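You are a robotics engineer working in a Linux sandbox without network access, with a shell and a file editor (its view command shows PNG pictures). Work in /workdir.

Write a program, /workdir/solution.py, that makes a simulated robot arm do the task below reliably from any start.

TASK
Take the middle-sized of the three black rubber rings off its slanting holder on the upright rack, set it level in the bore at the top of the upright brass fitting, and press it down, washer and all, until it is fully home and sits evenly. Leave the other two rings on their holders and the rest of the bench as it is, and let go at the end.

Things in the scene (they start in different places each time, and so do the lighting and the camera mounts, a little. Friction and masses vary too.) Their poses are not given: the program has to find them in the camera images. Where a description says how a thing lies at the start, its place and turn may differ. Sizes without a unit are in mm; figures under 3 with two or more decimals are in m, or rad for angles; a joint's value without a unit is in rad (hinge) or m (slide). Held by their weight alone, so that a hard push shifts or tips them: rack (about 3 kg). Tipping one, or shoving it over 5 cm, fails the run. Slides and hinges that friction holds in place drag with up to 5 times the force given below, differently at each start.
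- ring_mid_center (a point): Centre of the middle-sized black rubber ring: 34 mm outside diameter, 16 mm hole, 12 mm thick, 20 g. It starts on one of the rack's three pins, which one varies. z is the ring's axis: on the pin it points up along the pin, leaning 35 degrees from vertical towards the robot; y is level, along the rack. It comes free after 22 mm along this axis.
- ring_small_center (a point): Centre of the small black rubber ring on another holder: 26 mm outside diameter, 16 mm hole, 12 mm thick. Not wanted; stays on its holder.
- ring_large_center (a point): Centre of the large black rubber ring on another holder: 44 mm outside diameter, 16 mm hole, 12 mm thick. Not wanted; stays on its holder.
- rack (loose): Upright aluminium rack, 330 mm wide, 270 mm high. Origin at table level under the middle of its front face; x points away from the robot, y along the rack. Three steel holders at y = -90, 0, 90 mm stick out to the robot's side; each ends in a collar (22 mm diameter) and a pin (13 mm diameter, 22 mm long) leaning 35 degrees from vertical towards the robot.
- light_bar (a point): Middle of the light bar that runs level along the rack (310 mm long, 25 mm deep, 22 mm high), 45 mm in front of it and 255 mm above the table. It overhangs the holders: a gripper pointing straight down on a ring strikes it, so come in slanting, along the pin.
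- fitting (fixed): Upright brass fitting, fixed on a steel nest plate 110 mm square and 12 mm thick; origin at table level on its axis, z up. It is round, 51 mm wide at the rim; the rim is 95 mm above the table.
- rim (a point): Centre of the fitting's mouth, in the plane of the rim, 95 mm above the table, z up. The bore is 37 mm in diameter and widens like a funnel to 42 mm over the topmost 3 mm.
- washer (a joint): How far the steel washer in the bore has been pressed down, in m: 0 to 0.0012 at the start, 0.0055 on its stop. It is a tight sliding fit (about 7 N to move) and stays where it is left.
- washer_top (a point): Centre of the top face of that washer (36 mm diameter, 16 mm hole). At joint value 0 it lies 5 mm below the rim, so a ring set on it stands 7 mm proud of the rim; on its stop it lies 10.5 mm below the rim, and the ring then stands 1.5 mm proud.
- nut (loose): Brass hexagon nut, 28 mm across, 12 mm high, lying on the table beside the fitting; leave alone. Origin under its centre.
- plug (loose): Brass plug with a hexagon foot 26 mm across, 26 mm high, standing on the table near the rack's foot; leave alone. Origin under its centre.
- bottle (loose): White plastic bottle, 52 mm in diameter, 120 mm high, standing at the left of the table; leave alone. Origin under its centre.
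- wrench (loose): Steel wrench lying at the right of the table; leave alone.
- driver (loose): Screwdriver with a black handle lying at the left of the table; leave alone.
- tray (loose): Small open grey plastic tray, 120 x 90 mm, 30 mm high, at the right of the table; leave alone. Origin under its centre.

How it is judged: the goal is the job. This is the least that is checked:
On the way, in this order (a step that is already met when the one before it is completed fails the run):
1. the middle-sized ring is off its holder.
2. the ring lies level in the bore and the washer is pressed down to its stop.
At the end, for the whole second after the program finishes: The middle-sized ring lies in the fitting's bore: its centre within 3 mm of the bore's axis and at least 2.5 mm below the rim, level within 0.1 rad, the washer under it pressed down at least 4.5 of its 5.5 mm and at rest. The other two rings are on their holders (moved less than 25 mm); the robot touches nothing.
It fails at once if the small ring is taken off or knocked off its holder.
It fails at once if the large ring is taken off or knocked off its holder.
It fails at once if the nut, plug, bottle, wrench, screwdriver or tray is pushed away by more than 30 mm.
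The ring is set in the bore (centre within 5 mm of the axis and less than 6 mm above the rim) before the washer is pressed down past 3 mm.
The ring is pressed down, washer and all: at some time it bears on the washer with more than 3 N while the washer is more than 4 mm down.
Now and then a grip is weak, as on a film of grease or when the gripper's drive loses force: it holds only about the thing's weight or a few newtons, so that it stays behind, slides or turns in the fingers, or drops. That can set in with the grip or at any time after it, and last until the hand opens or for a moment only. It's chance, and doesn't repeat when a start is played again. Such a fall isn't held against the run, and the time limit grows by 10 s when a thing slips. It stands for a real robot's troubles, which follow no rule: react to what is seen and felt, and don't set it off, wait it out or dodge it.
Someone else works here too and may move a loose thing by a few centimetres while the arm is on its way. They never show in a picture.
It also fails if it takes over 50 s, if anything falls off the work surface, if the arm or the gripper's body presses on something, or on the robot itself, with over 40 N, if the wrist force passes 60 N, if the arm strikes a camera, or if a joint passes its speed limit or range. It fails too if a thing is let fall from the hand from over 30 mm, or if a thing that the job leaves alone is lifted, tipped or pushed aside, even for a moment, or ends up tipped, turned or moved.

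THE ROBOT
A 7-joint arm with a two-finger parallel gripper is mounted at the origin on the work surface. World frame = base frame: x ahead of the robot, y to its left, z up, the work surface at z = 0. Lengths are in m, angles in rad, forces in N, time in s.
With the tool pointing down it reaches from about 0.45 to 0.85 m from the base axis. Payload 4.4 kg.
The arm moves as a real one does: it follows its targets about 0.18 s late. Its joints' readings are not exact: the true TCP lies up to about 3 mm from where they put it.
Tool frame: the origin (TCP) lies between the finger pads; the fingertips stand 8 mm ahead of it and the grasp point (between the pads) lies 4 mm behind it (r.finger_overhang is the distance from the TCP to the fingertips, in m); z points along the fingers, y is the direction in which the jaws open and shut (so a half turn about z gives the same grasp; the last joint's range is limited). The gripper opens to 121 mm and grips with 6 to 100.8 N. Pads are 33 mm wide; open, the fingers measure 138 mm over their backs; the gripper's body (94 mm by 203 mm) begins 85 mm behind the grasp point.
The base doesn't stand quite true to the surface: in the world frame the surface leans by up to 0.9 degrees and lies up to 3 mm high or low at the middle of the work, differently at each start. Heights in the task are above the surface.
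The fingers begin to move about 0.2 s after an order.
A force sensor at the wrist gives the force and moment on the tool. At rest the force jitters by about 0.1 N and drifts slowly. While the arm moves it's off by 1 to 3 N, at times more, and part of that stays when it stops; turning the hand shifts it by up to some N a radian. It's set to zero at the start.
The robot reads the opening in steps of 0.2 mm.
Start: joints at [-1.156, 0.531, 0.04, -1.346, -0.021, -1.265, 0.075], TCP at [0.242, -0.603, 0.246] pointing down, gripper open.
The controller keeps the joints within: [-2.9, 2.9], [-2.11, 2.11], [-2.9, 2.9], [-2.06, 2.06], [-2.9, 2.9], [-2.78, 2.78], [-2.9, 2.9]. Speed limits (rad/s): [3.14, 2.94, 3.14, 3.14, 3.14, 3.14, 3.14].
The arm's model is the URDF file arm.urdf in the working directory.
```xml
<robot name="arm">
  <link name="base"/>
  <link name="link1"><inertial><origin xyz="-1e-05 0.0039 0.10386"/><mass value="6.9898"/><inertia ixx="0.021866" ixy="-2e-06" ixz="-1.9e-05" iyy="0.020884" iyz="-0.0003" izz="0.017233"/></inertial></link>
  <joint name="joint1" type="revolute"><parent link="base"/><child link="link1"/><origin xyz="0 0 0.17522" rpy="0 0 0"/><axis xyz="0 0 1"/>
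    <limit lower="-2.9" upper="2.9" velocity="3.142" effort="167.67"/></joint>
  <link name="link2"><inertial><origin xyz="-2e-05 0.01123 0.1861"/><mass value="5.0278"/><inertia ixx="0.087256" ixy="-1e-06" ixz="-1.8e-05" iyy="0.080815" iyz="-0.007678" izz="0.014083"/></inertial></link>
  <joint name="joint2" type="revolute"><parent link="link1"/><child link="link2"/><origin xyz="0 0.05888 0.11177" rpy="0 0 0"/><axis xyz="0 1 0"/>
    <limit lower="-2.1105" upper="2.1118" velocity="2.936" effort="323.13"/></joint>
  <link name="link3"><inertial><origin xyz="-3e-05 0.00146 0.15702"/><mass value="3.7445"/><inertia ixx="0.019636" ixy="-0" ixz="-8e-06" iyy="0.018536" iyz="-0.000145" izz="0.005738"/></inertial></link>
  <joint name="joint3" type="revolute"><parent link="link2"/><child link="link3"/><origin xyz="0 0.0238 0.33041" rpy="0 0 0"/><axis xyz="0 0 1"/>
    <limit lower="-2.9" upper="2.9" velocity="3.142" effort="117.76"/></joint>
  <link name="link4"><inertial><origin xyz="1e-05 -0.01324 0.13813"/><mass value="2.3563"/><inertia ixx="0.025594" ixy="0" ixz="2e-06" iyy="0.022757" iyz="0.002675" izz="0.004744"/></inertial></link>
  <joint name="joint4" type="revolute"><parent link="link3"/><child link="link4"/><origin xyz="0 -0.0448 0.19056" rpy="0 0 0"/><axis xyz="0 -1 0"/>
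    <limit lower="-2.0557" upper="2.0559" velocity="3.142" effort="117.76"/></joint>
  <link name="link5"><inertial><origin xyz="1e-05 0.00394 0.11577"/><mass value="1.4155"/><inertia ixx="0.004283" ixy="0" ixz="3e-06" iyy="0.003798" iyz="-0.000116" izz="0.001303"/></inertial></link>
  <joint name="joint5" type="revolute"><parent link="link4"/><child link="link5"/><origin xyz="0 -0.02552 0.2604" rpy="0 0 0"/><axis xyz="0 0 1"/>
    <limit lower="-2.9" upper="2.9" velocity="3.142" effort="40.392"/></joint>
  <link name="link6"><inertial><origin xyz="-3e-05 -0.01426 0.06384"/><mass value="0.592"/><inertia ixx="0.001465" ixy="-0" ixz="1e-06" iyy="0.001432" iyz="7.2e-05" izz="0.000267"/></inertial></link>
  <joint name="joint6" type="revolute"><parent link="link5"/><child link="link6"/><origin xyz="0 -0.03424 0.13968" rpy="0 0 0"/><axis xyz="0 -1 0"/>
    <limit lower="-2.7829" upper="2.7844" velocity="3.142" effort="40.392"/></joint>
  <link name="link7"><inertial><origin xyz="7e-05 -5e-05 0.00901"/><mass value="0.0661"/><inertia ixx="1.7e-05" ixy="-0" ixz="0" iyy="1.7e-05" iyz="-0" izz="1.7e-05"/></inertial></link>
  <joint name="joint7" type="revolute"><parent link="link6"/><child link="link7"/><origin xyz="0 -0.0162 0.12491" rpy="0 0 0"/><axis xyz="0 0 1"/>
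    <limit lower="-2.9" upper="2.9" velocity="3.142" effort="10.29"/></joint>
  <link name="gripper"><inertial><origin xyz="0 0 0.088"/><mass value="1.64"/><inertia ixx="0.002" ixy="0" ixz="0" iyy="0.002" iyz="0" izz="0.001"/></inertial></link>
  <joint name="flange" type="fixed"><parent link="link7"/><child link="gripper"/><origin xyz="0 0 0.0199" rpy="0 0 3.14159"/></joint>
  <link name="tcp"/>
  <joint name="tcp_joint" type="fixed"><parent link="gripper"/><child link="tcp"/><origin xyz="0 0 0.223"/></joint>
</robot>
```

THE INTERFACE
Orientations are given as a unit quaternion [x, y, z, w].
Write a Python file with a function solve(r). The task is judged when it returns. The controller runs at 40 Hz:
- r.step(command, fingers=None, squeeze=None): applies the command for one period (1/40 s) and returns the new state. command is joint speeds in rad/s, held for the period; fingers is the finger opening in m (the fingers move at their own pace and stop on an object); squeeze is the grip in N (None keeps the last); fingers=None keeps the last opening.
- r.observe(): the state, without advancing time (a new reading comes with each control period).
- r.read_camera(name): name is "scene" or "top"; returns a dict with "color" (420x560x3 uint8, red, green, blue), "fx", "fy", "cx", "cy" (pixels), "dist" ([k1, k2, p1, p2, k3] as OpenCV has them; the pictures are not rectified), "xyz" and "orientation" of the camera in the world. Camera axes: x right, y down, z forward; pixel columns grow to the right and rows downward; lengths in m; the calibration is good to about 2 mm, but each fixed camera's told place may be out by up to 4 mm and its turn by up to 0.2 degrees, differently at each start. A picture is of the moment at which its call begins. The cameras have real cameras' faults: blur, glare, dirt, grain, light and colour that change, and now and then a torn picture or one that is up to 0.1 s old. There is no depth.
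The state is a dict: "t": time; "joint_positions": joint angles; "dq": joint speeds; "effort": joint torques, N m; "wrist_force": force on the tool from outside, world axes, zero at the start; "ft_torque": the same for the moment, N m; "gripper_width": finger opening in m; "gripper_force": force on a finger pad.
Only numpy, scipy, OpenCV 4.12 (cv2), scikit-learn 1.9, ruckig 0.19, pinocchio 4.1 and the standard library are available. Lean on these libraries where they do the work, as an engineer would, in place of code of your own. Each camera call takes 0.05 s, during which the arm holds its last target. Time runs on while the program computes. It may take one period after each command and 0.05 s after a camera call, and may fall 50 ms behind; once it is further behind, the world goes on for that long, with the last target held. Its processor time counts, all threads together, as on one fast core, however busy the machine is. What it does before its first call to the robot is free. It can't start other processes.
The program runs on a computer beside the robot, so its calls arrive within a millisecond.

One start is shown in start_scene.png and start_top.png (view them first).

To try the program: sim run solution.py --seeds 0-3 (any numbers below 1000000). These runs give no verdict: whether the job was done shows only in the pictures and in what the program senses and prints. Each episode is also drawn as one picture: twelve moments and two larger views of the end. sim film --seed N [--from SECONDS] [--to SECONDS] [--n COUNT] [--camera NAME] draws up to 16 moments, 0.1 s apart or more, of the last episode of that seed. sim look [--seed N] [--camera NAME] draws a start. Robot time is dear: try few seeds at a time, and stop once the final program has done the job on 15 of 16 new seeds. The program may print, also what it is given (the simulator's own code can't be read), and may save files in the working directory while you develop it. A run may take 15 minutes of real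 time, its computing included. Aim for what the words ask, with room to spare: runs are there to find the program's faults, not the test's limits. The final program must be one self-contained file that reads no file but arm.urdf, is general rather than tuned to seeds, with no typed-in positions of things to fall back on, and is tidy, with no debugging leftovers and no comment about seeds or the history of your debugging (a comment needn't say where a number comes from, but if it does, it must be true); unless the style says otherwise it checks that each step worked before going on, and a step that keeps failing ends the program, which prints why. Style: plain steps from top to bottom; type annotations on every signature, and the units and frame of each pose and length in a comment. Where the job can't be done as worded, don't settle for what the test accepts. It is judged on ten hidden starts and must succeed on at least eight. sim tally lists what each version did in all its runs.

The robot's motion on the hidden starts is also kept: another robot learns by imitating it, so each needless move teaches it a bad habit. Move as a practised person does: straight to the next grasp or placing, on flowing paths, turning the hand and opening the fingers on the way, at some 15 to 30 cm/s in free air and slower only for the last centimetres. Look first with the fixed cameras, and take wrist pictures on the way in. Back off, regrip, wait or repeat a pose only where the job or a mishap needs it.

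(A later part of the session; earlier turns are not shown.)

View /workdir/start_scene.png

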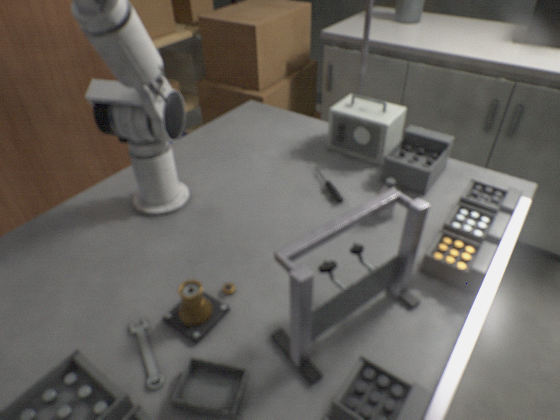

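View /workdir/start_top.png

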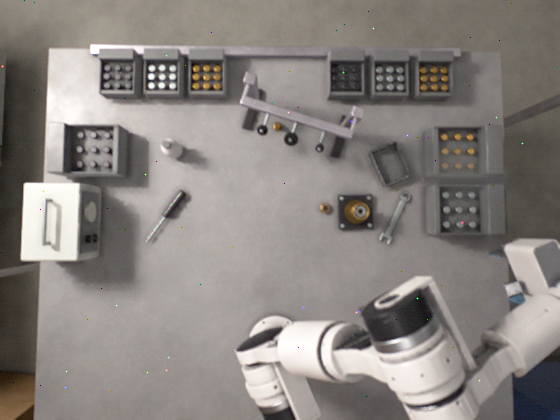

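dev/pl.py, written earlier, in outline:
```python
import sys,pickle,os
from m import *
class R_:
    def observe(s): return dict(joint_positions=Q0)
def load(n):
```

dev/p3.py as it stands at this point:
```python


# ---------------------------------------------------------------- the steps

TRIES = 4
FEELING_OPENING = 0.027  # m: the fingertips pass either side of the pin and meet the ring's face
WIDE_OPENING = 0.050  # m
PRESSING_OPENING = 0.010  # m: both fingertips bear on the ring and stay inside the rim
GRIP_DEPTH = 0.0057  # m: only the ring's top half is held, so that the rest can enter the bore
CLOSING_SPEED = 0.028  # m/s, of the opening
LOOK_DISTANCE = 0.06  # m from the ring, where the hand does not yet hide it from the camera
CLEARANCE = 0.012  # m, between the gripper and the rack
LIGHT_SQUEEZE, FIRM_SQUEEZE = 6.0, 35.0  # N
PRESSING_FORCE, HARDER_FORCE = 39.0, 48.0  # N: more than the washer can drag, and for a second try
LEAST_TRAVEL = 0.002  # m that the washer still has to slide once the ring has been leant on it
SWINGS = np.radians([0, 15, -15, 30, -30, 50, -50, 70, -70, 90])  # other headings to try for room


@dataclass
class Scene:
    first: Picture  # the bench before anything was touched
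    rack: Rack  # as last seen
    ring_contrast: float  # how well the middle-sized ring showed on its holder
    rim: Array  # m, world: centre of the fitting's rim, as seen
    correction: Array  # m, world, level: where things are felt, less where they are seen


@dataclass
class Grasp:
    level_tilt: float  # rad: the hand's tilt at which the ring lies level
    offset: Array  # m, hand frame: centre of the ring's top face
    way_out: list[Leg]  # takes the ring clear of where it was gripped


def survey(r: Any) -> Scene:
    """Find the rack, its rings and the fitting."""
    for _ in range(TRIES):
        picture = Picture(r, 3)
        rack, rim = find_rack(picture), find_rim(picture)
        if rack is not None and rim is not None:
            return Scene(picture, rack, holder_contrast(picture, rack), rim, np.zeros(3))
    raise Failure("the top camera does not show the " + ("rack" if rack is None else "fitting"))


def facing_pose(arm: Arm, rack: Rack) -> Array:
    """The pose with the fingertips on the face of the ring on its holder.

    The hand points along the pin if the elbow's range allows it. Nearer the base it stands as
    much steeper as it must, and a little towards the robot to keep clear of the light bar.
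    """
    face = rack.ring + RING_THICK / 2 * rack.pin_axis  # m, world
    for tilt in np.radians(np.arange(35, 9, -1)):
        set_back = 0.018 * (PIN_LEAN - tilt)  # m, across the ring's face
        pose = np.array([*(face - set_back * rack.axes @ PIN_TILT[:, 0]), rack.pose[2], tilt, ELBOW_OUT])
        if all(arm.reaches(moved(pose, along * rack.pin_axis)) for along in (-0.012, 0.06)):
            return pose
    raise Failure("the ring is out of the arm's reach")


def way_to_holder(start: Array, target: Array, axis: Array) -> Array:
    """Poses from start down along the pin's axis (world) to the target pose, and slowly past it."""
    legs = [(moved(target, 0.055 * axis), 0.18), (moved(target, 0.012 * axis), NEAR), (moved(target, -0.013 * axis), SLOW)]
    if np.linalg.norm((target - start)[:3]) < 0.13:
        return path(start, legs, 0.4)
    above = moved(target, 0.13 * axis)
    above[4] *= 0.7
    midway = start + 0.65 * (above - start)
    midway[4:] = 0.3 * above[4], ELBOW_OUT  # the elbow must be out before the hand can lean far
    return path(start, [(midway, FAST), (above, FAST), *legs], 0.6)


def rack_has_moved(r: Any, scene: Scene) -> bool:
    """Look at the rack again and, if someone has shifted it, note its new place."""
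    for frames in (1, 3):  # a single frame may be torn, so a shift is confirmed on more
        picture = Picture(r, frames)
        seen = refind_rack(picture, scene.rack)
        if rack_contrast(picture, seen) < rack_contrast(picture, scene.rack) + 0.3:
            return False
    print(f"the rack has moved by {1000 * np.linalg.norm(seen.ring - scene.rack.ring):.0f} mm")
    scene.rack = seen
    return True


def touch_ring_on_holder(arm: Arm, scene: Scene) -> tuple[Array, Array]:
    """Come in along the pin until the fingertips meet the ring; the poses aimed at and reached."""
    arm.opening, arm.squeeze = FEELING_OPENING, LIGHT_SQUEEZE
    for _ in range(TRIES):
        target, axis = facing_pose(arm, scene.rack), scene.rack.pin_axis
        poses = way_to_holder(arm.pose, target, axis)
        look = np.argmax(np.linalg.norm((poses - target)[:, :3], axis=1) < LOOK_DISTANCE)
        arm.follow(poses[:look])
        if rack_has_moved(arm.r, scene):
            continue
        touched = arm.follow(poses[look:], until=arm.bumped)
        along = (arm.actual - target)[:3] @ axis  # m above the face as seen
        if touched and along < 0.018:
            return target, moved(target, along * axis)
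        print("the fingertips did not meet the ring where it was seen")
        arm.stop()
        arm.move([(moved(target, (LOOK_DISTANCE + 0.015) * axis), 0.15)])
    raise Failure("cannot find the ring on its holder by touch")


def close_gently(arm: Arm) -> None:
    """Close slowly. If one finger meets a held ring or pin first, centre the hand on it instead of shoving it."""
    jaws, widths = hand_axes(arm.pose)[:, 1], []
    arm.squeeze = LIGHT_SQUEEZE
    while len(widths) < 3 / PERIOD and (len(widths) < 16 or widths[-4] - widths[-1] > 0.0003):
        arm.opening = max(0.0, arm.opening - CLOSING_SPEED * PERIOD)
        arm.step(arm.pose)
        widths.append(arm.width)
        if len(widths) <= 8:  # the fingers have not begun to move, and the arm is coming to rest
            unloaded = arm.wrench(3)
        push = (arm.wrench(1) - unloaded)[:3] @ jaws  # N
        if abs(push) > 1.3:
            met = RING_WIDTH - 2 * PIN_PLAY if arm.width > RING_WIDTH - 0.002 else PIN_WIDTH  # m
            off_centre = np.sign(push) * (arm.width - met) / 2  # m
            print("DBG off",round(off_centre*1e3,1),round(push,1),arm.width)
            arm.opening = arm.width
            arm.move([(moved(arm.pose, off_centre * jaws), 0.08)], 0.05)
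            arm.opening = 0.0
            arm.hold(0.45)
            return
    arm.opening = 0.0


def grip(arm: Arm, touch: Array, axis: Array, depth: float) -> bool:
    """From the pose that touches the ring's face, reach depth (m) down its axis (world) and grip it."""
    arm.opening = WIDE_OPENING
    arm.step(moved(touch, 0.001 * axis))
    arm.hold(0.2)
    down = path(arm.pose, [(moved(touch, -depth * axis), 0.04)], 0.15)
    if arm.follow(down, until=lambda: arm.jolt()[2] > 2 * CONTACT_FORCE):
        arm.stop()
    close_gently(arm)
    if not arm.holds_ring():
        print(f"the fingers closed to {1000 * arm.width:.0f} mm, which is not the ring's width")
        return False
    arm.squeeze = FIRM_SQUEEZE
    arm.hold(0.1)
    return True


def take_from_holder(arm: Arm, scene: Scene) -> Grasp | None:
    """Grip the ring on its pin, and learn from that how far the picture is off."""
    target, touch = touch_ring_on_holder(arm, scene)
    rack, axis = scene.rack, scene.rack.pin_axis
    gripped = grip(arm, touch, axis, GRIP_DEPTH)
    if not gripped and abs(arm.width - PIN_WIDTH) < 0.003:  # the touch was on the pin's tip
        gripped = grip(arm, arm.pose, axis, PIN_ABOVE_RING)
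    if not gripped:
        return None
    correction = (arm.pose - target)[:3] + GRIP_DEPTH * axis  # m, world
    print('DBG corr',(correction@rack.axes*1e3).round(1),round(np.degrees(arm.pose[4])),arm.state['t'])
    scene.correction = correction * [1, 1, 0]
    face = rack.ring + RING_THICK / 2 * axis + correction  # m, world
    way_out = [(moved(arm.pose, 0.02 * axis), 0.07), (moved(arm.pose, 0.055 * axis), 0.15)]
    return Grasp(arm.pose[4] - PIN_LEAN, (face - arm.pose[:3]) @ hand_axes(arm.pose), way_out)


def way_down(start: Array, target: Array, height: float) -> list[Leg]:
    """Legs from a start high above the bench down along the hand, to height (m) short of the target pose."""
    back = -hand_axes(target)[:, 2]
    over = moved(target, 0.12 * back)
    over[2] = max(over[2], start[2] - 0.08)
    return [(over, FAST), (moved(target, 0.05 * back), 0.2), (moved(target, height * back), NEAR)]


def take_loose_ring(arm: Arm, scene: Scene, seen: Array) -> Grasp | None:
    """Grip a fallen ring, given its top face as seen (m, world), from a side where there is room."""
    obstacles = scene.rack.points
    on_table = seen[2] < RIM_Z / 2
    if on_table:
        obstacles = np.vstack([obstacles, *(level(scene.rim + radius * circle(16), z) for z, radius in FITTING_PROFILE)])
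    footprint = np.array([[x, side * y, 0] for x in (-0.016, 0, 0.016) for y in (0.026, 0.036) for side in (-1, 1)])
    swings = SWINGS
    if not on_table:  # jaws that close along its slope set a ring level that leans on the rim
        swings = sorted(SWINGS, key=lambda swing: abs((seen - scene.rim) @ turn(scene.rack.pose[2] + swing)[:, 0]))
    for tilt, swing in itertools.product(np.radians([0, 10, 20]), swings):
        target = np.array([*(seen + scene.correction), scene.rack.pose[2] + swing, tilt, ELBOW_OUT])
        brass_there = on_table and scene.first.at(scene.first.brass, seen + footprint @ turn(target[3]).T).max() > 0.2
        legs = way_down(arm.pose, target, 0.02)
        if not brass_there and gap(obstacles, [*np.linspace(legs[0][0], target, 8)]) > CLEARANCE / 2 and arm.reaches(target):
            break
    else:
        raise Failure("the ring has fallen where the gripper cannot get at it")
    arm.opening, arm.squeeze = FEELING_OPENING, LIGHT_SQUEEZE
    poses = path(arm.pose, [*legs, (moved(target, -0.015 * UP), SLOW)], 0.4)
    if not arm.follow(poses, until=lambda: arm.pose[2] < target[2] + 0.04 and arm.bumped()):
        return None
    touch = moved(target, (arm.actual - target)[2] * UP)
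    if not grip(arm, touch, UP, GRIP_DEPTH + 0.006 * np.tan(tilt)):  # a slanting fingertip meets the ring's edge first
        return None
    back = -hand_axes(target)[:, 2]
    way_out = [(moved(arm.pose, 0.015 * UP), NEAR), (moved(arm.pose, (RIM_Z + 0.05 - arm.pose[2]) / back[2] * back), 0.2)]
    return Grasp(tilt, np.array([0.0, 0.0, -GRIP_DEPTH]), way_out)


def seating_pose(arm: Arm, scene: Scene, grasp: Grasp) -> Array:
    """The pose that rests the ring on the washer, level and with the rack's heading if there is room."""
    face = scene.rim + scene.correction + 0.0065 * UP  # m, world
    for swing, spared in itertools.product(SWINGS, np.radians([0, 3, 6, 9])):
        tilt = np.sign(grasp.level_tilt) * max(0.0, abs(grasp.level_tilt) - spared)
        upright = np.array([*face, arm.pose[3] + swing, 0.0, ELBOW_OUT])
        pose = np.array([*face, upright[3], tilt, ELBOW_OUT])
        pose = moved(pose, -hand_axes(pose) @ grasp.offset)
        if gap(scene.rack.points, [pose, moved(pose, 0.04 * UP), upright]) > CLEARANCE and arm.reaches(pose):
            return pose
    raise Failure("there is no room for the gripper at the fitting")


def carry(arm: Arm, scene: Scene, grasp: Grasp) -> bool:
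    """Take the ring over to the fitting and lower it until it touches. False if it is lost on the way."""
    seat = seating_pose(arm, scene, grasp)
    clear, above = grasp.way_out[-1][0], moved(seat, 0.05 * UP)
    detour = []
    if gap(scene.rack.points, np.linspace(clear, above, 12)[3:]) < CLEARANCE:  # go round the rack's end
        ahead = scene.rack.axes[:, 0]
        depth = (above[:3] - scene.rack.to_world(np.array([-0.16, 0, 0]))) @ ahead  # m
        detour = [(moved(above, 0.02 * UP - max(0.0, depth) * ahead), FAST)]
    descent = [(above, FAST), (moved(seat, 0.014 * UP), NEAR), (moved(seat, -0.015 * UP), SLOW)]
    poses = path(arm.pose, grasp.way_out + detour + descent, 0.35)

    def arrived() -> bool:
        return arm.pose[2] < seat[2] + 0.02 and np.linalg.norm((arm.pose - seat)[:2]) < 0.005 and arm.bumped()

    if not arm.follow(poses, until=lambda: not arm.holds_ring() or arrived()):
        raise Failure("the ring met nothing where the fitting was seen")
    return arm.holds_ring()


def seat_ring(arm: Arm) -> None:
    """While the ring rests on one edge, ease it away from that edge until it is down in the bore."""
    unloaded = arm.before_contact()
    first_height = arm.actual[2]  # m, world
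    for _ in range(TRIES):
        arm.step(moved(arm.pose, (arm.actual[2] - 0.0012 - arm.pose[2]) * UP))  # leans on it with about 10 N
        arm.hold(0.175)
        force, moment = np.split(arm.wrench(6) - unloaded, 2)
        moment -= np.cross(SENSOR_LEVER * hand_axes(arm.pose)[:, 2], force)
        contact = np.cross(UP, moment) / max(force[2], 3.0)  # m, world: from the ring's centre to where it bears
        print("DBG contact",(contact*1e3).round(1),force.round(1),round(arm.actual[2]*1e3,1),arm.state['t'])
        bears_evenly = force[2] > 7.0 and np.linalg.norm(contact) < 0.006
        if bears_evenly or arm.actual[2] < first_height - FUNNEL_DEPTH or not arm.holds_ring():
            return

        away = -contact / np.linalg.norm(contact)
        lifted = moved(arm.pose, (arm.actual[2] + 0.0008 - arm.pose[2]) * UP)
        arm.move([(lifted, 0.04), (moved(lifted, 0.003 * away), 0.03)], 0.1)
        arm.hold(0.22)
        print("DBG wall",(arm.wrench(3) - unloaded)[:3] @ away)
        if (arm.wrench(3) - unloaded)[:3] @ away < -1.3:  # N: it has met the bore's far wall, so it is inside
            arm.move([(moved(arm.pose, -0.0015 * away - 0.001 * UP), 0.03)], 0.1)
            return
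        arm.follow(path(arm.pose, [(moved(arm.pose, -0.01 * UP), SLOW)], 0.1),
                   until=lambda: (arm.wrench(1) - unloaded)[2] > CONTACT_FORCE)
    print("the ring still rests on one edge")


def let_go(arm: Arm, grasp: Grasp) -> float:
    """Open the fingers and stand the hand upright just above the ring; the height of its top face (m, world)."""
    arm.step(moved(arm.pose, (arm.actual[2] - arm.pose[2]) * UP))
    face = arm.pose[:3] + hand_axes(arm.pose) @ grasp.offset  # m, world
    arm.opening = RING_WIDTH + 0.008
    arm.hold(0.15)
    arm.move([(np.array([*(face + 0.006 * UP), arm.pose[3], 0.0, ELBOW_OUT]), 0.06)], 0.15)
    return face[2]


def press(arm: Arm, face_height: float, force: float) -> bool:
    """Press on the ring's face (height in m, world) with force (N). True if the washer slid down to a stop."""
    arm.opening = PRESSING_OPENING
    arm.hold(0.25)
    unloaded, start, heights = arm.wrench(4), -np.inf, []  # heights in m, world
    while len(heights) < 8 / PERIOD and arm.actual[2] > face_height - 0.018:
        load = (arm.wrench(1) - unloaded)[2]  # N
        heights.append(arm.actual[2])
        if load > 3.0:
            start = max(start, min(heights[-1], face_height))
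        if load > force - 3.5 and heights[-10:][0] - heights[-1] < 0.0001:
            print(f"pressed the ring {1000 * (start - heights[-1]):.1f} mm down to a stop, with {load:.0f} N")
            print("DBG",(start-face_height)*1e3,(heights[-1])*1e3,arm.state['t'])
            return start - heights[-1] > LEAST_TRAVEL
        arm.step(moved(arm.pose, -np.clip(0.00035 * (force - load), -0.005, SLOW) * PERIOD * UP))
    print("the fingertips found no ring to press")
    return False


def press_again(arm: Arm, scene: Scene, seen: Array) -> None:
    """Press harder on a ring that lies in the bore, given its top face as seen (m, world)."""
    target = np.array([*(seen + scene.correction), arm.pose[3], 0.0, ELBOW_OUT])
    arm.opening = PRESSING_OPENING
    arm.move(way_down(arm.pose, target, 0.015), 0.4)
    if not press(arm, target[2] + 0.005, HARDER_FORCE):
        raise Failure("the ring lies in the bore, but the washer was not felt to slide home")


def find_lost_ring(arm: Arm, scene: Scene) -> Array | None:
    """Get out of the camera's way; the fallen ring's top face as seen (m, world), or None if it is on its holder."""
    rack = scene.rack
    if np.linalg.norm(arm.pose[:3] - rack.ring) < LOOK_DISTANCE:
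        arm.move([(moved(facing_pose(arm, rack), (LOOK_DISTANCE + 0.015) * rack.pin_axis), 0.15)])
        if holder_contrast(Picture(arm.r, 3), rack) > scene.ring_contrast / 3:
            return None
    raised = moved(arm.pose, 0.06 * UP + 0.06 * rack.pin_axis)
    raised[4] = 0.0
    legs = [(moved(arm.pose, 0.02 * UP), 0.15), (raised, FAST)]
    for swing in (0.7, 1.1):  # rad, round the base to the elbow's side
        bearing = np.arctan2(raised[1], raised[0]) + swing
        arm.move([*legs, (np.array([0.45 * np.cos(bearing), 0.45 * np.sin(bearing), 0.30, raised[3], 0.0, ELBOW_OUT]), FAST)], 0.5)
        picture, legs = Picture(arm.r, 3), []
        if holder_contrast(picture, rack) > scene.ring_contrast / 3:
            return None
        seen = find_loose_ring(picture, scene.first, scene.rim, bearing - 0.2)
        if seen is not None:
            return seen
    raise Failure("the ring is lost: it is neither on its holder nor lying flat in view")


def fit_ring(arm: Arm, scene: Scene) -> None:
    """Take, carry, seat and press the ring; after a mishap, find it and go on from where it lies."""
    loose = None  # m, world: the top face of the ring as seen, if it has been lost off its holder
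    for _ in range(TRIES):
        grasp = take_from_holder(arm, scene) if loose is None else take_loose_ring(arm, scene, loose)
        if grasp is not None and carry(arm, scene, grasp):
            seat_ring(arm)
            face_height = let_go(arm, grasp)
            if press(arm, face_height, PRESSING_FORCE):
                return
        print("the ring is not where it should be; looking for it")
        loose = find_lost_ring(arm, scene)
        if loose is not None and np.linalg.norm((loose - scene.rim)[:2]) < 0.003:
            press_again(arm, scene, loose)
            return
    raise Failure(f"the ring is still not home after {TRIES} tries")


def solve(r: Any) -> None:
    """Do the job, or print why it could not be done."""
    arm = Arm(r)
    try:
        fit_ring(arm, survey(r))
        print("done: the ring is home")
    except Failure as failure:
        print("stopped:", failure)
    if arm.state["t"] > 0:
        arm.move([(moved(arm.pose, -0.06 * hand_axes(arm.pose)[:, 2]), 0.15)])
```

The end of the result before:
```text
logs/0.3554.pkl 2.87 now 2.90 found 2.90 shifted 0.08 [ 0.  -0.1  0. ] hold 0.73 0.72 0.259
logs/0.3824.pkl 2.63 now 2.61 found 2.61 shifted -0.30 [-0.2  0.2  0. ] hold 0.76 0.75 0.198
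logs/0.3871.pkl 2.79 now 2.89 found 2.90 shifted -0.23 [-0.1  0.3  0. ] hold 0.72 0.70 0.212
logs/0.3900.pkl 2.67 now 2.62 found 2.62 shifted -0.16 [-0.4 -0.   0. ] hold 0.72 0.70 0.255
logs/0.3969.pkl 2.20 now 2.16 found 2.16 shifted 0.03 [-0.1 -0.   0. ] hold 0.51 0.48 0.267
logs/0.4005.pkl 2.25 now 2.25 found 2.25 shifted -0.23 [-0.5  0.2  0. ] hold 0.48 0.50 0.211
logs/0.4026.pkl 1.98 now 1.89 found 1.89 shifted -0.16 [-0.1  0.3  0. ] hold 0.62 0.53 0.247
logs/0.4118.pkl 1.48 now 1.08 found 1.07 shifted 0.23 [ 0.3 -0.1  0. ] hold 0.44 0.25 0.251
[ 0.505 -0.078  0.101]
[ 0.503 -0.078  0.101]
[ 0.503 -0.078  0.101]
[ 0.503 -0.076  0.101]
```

```bash
cd /workdir/dev; python - <<'E'
s=open('p3.py').read()
a=s.index("    for frames in (1, 3)");b=s.index('    print(f"the rack has moved')
s=s[:a]+'''    if rack_contrast(Picture(r, 1), scene.rack) > 0.65 * scene.rack_contrast:
        return False
    picture = Picture(r, 3)  # a single frame may have been torn
    seen = refind_rack(picture, scene.rack)
    if rack_contrast(picture, seen) < rack_contrast(picture, scene.rack) + 0.3:
        return False
'''+s[b:]
s=s.replace("    ring_contrast: float ","    rack_contrast: float  # how well the rack showed at first\n    ring_contrast: float ").replace("Scene(picture, rack, holder","Scene(picture, rack, rack_contrast(picture, rack), holder")
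open('p3.py','w').write(s)
E
cat p1.py p2.py p3.py log.py > run.py; cd ..; sim run dev/run.py --seeds 1,2,4,6,116,143
```

```text
seed 1: ran (18.07 s)
  peaks (forces smoothed over 0.04 s; joint_speed as a share of its limit): {'wrist_N': 37.98, 'joint_speed': 0.35}
  printed:
    DBG off 2.0 3.3 0.034957999999999996
    the fingers closed to 12 mm, which is not the ring's width
    DBG corr [ 2.1 -2.  -3. ] 35 7.7
    DBG contact [-4.9  8.9  0. ] [-1.5  4.1 12.5] 98.4 10.475
    DBG wall 0.0902759825399056
    DBG contact [-6.9 13.2  0. ] [-2.6  0.9 15. ] 98.1 11.5
    DBG wall 0.2651439072850083
    DBG contact [ 5.2 17.8 -0. ] [-0.6 -2.3  8.4] 96.3 12.575
    DBG wall 0.15563008388404187
    DBG contact [-0.4 -8.3  0. ] [-1.4  4.7 18.7] 93.8 13.725
    pressed the ring 4.2 mm down to a stop, with 36 N
    DBG 0.0 95.3066288947455 16.025
    done: the ring is home
    dev/logs/0.4118.pkl
seed 2: ran (16.15 s)
  peaks (forces smoothed over 0.04 s; joint_speed as a share of its limit): {'wrist_N': 37.96, 'joint_speed': 0.4}
  printed:
    DBG off 4.0 3.6 0.039043999999999995
    DBG corr [ 0.2 -4.  -0.2] 35 6.85
    DBG contact [ 6.3  7.9 -0. ] [-3.7  3.  15.4] 94.9 9.875
    DBG wall -0.941302993292109
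    DBG contact [ 8.6 15.7 -0. ] [-1.5  3.7 15.6] 94.9 10.925
    DBG wall -8.770812685701145
    pressed the ring 4.8 mm down to a stop, with 36 N
    DBG 0.0 96.2433800130636 14.1
    done: the ring is home
    dev/logs/0.4023.pkl
seed 4: ran (14.55 s)
  peaks (forces smoothed over 0.04 s; joint_speed as a share of its limit): {'wrist_N': 38.13, 'joint_speed': 0.44}
  printed:
    DBG corr [ 1.3 -0.  -1.8] 35 6.225
    DBG contact [ 6.  -5.8  0. ] [-3.2  2.6 12.7] 96.7 9.3
    DBG wall -3.761421739075799
    pressed the ring 5.1 mm down to a stop, with 36 N
    DBG -0.7878843587086348 97.80339226450796 12.525
    done: the ring is home
    dev/logs/0.3971.pkl
seed 6: ran (14.32 s)
  peaks (forces smoothed over 0.04 s; joint_speed as a share of its limit): {'wrist_N': 38.02, 'joint_speed': 0.5}
  printed:
    DBG corr [ 1.3  0.  -1.9] 35 6.225
    DBG contact [ 4.8 11.7 -0. ] [-2.6  2.6 11.2] 96.8 9.1
    DBG wall -2.3416253794708894
    pressed the ring 5.4 mm down to a stop, with 36 N
    DBG -0.38206587934062897 97.69018138418801 12.275
    done: the ring is home
    dev/logs/0.4274.pkl
seed 116: ran (19.95 s)
  peaks (forces smoothed over 0.04 s; joint_speed as a share of its limit): {'wrist_N': 40.84, 'joint_speed': 0.4}
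  printed:
    DBG off 4.8 2.6 0.040632999999999996
    DBG corr [-2.3 -4.8  3.2] 12 6.4
    the ring is not where it should be; looking for it
    DBG off 4.4 3.3 0.039724999999999996
    DBG corr [-2.2 -4.4  3.1] 12 11.15
    DBG contact [10.1  3.1 -0. ] [ 2.8  4.5 11.2] 101.8 14.15
    DBG wall -3.3760395665940837
    pressed the ring 5.4 mm down to a stop, with 39 N
    DBG -5.646827199094484 97.3821938425688 17.9
    done: the ring is home
    dev/logs/0.4298.pkl
seed 143: ran (14.87 s)
  peaks (forces smoothed over 0.04 s; joint_speed as a share of its limit): {'wrist_N': 37.91, 'joint_speed': 0.41}
  printed:
    DBG off 4.0 1.8 0.039043999999999995
    DBG corr [ 2.2 -4.  -3.1] 29 6.6
    DBG contact [19.2 16.1 -0. ] [-2.3  2.4 13.5] 94.8 9.625
    DBG wall -4.112460560131589
    pressed the ring 5.8 mm down to a stop, with 36 N
    DBG -0.13239801174080856 95.37729577946081 12.825
    done: the ring is home
    dev/logs/0.4277.pkl
seed 1 drawn, picture: /workdir/pics/film_23_1.png
seed 2 drawn, picture: /workdir/pics/film_23_2.png
seed 4 drawn, picture: /workdir/pics/film_23_4.png
seed 6 drawn, picture: /workdir/pics/film_23_6.png
seed 116 drawn, picture: /workdir/pics/film_23_116.png
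seed 143 drawn, picture: /workdir/pics/film_23_143.png
6 run
```

```bash
cd /workdir/dev; cat p1.py p2.py p3.py > m.py; cat > ps.py <<'E'
from pl import *
d=load(sys.argv[1]);m=(d['t']>float(sys.argv[2]))&(d['t']<float(sys.argv[3]));Tn=turn(d['act'][m][-1,3])
v=np.linalg.norm(np.gradient(d['act'][:,:3],d['t'],axis=0),axis=1)
plot(d['t'][m],[('F',np.clip(d['F'][m]@Tn,-12,20)),('speed',v[m]),('z act/cmd',np.minimum(np.c_[d['act'][m,2],d['cmd'][m,2]]*1e3,d['act'][m,2].min()*1e3+70)),('tilt',np.degrees(d['act'][m,4])),('w,g',np.c_[np.minimum(d['w'][m]*1e3,55),d['g'][m],d['o'][m]*1e3])],sys.argv[4])
E
python ps.py 0.4298 0 20 /tmp/a.png; python ps.py 0.3971 0 20 /tmp/b.png
```

View /tmp/a.png

View /tmp/b.png

View /workdir/pics/film_23_116.png

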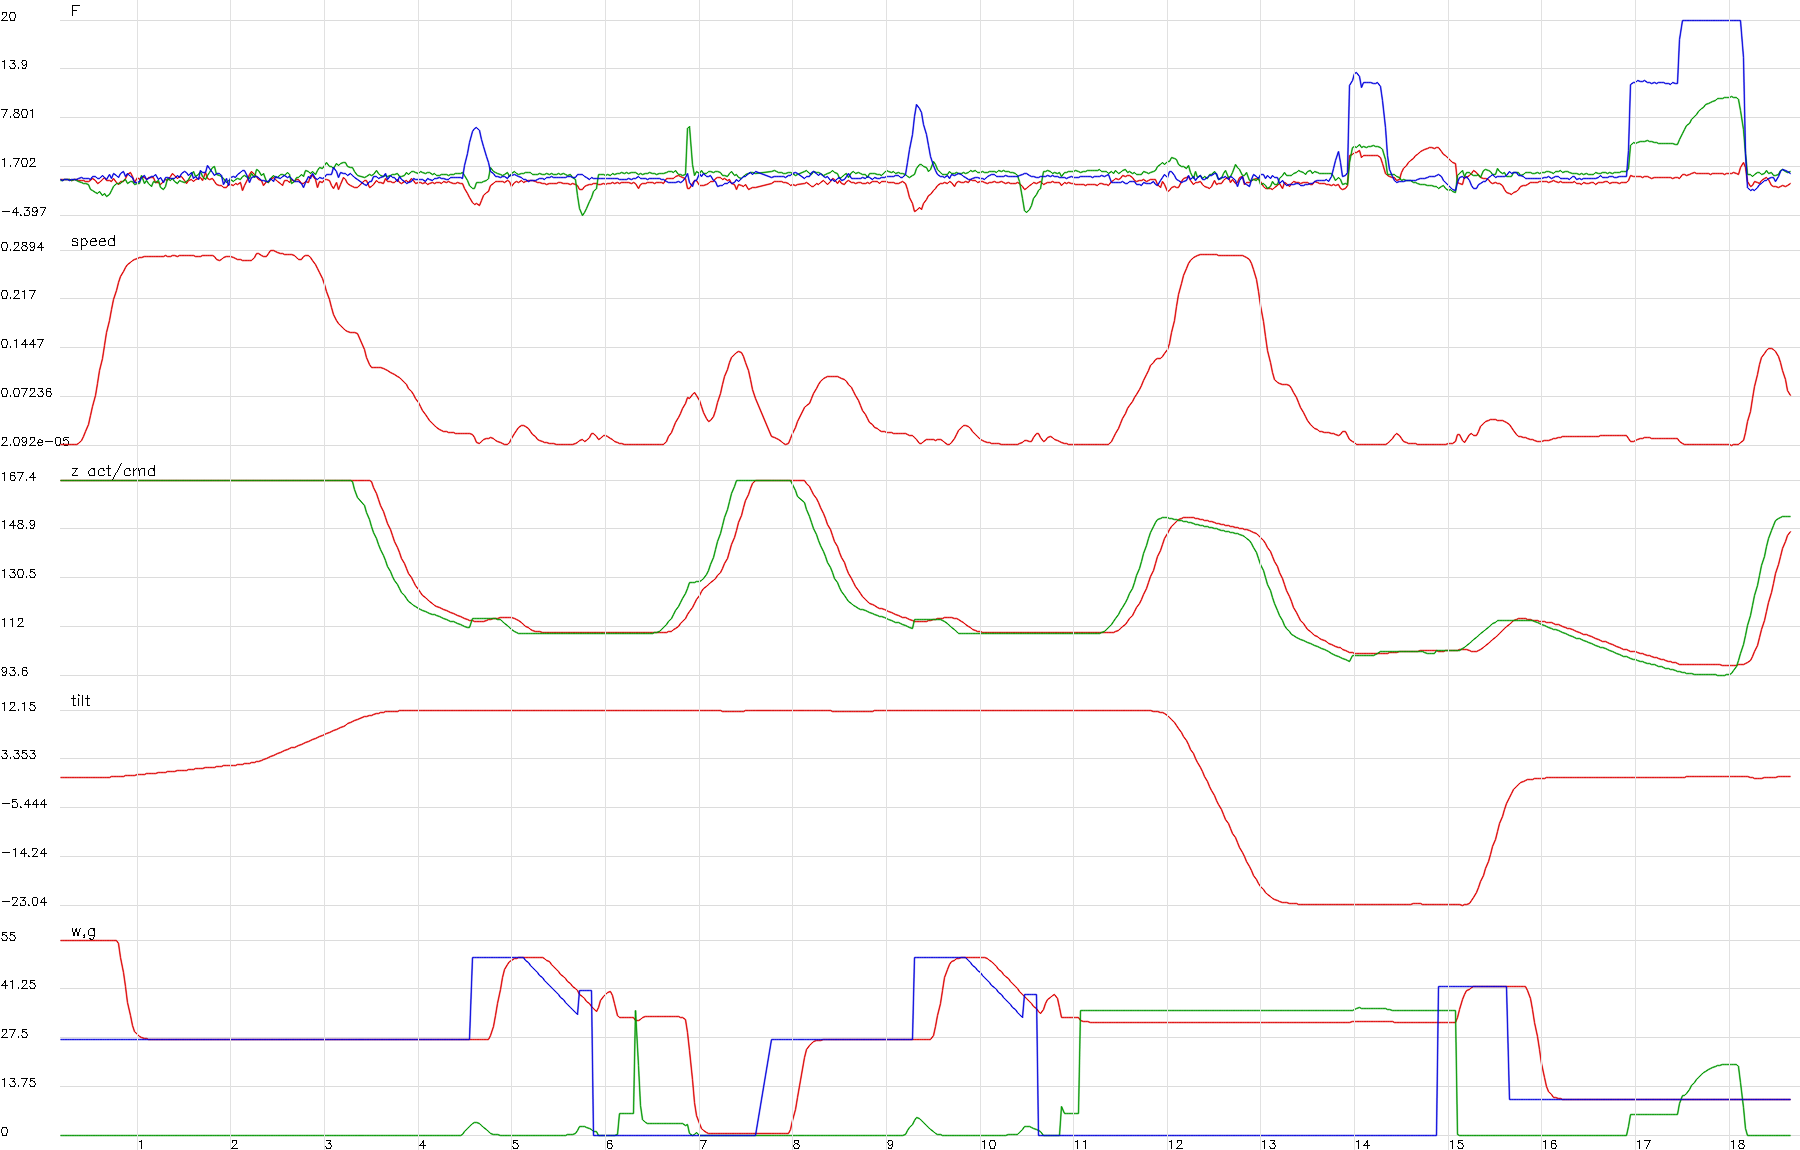

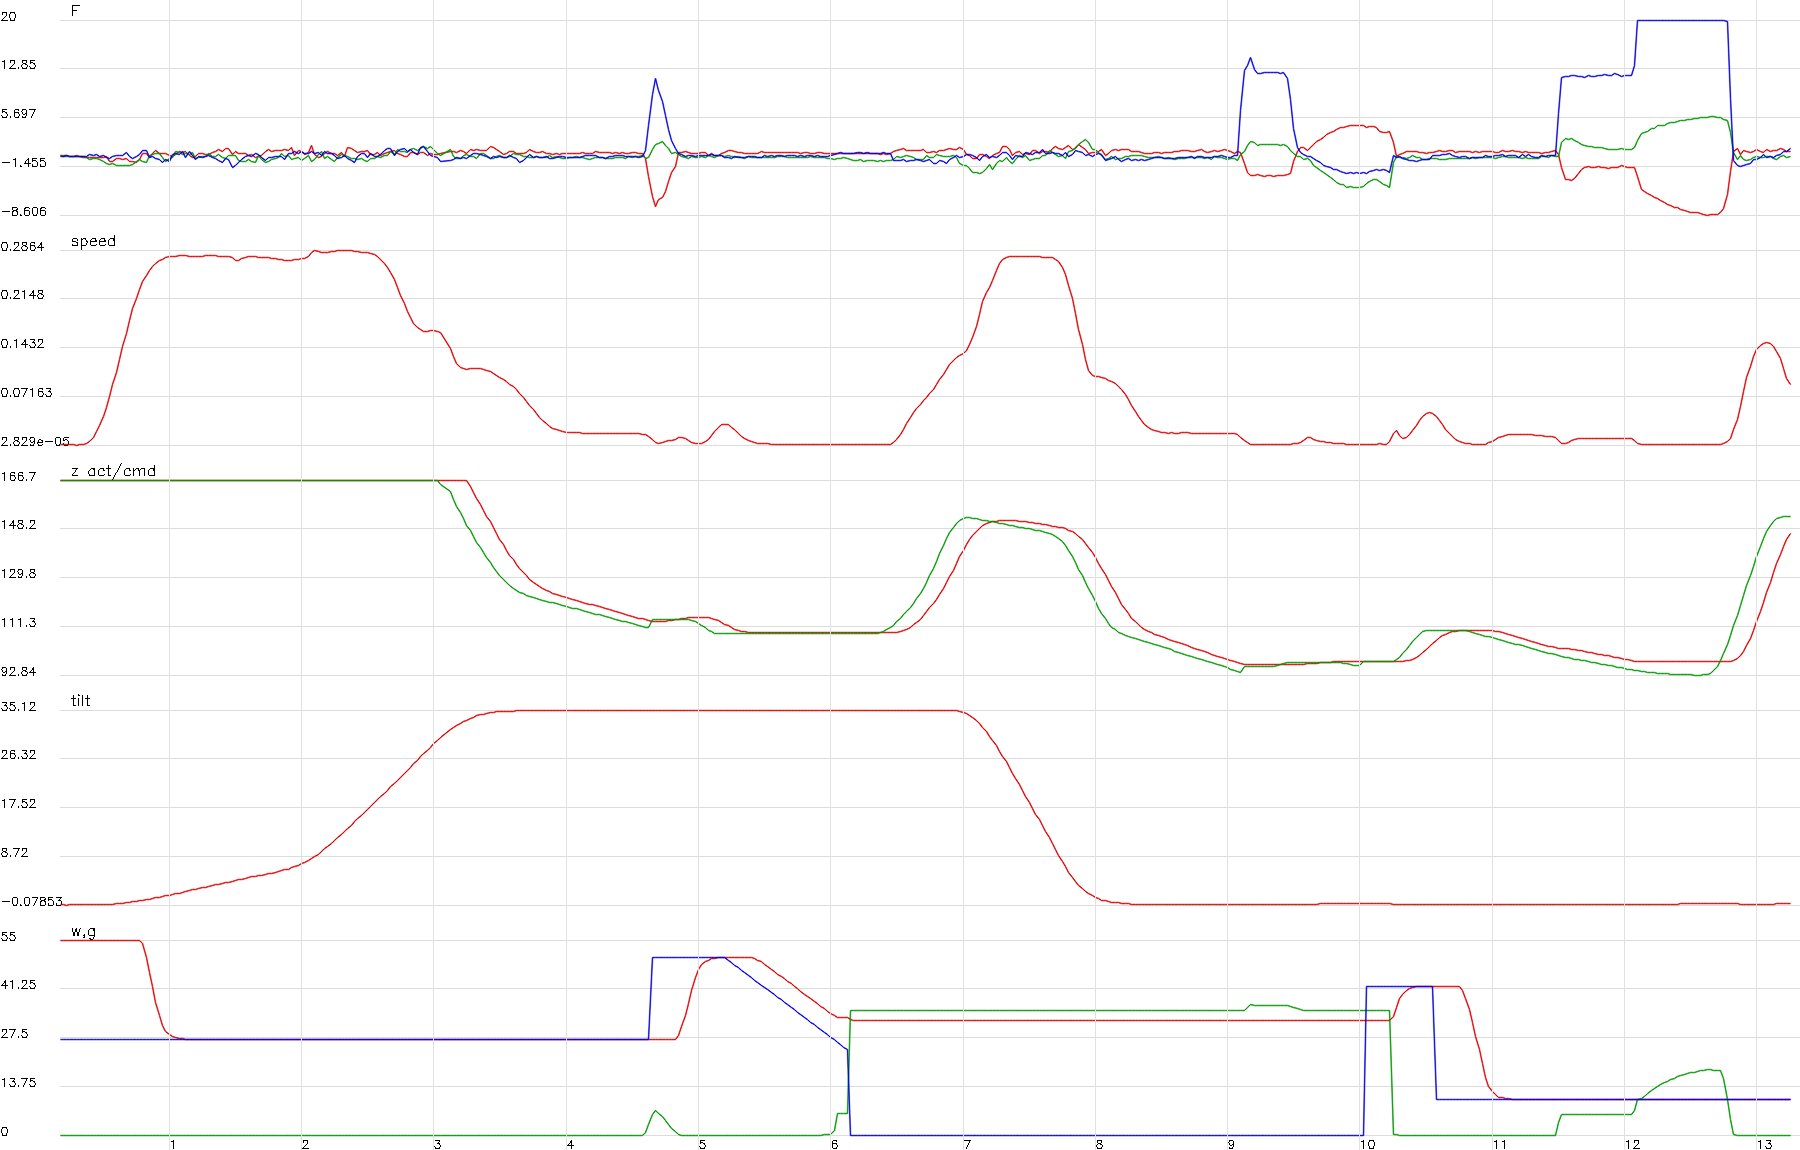

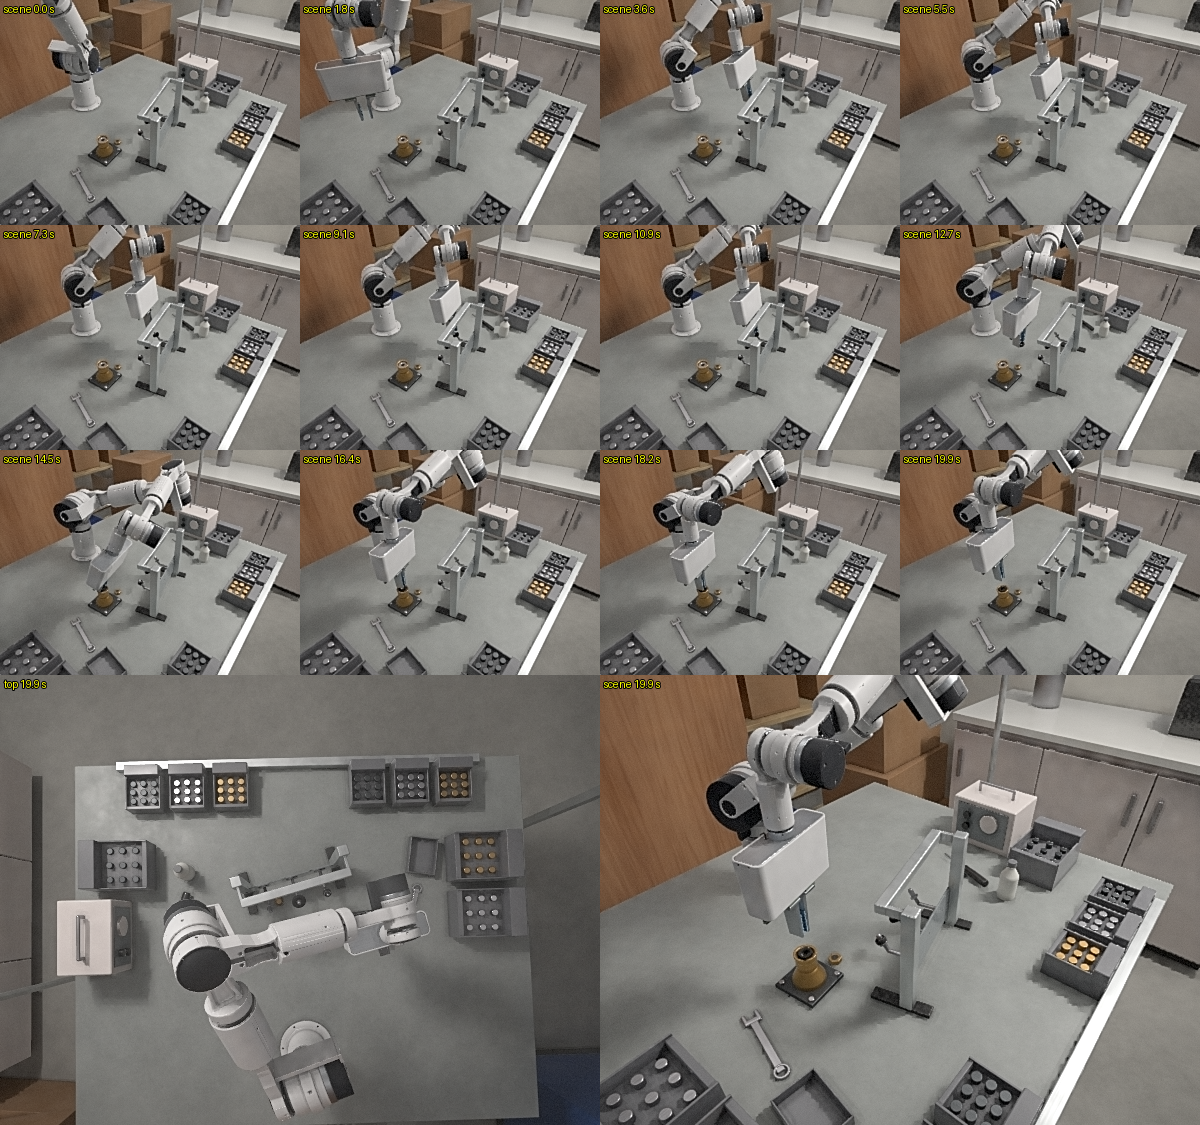

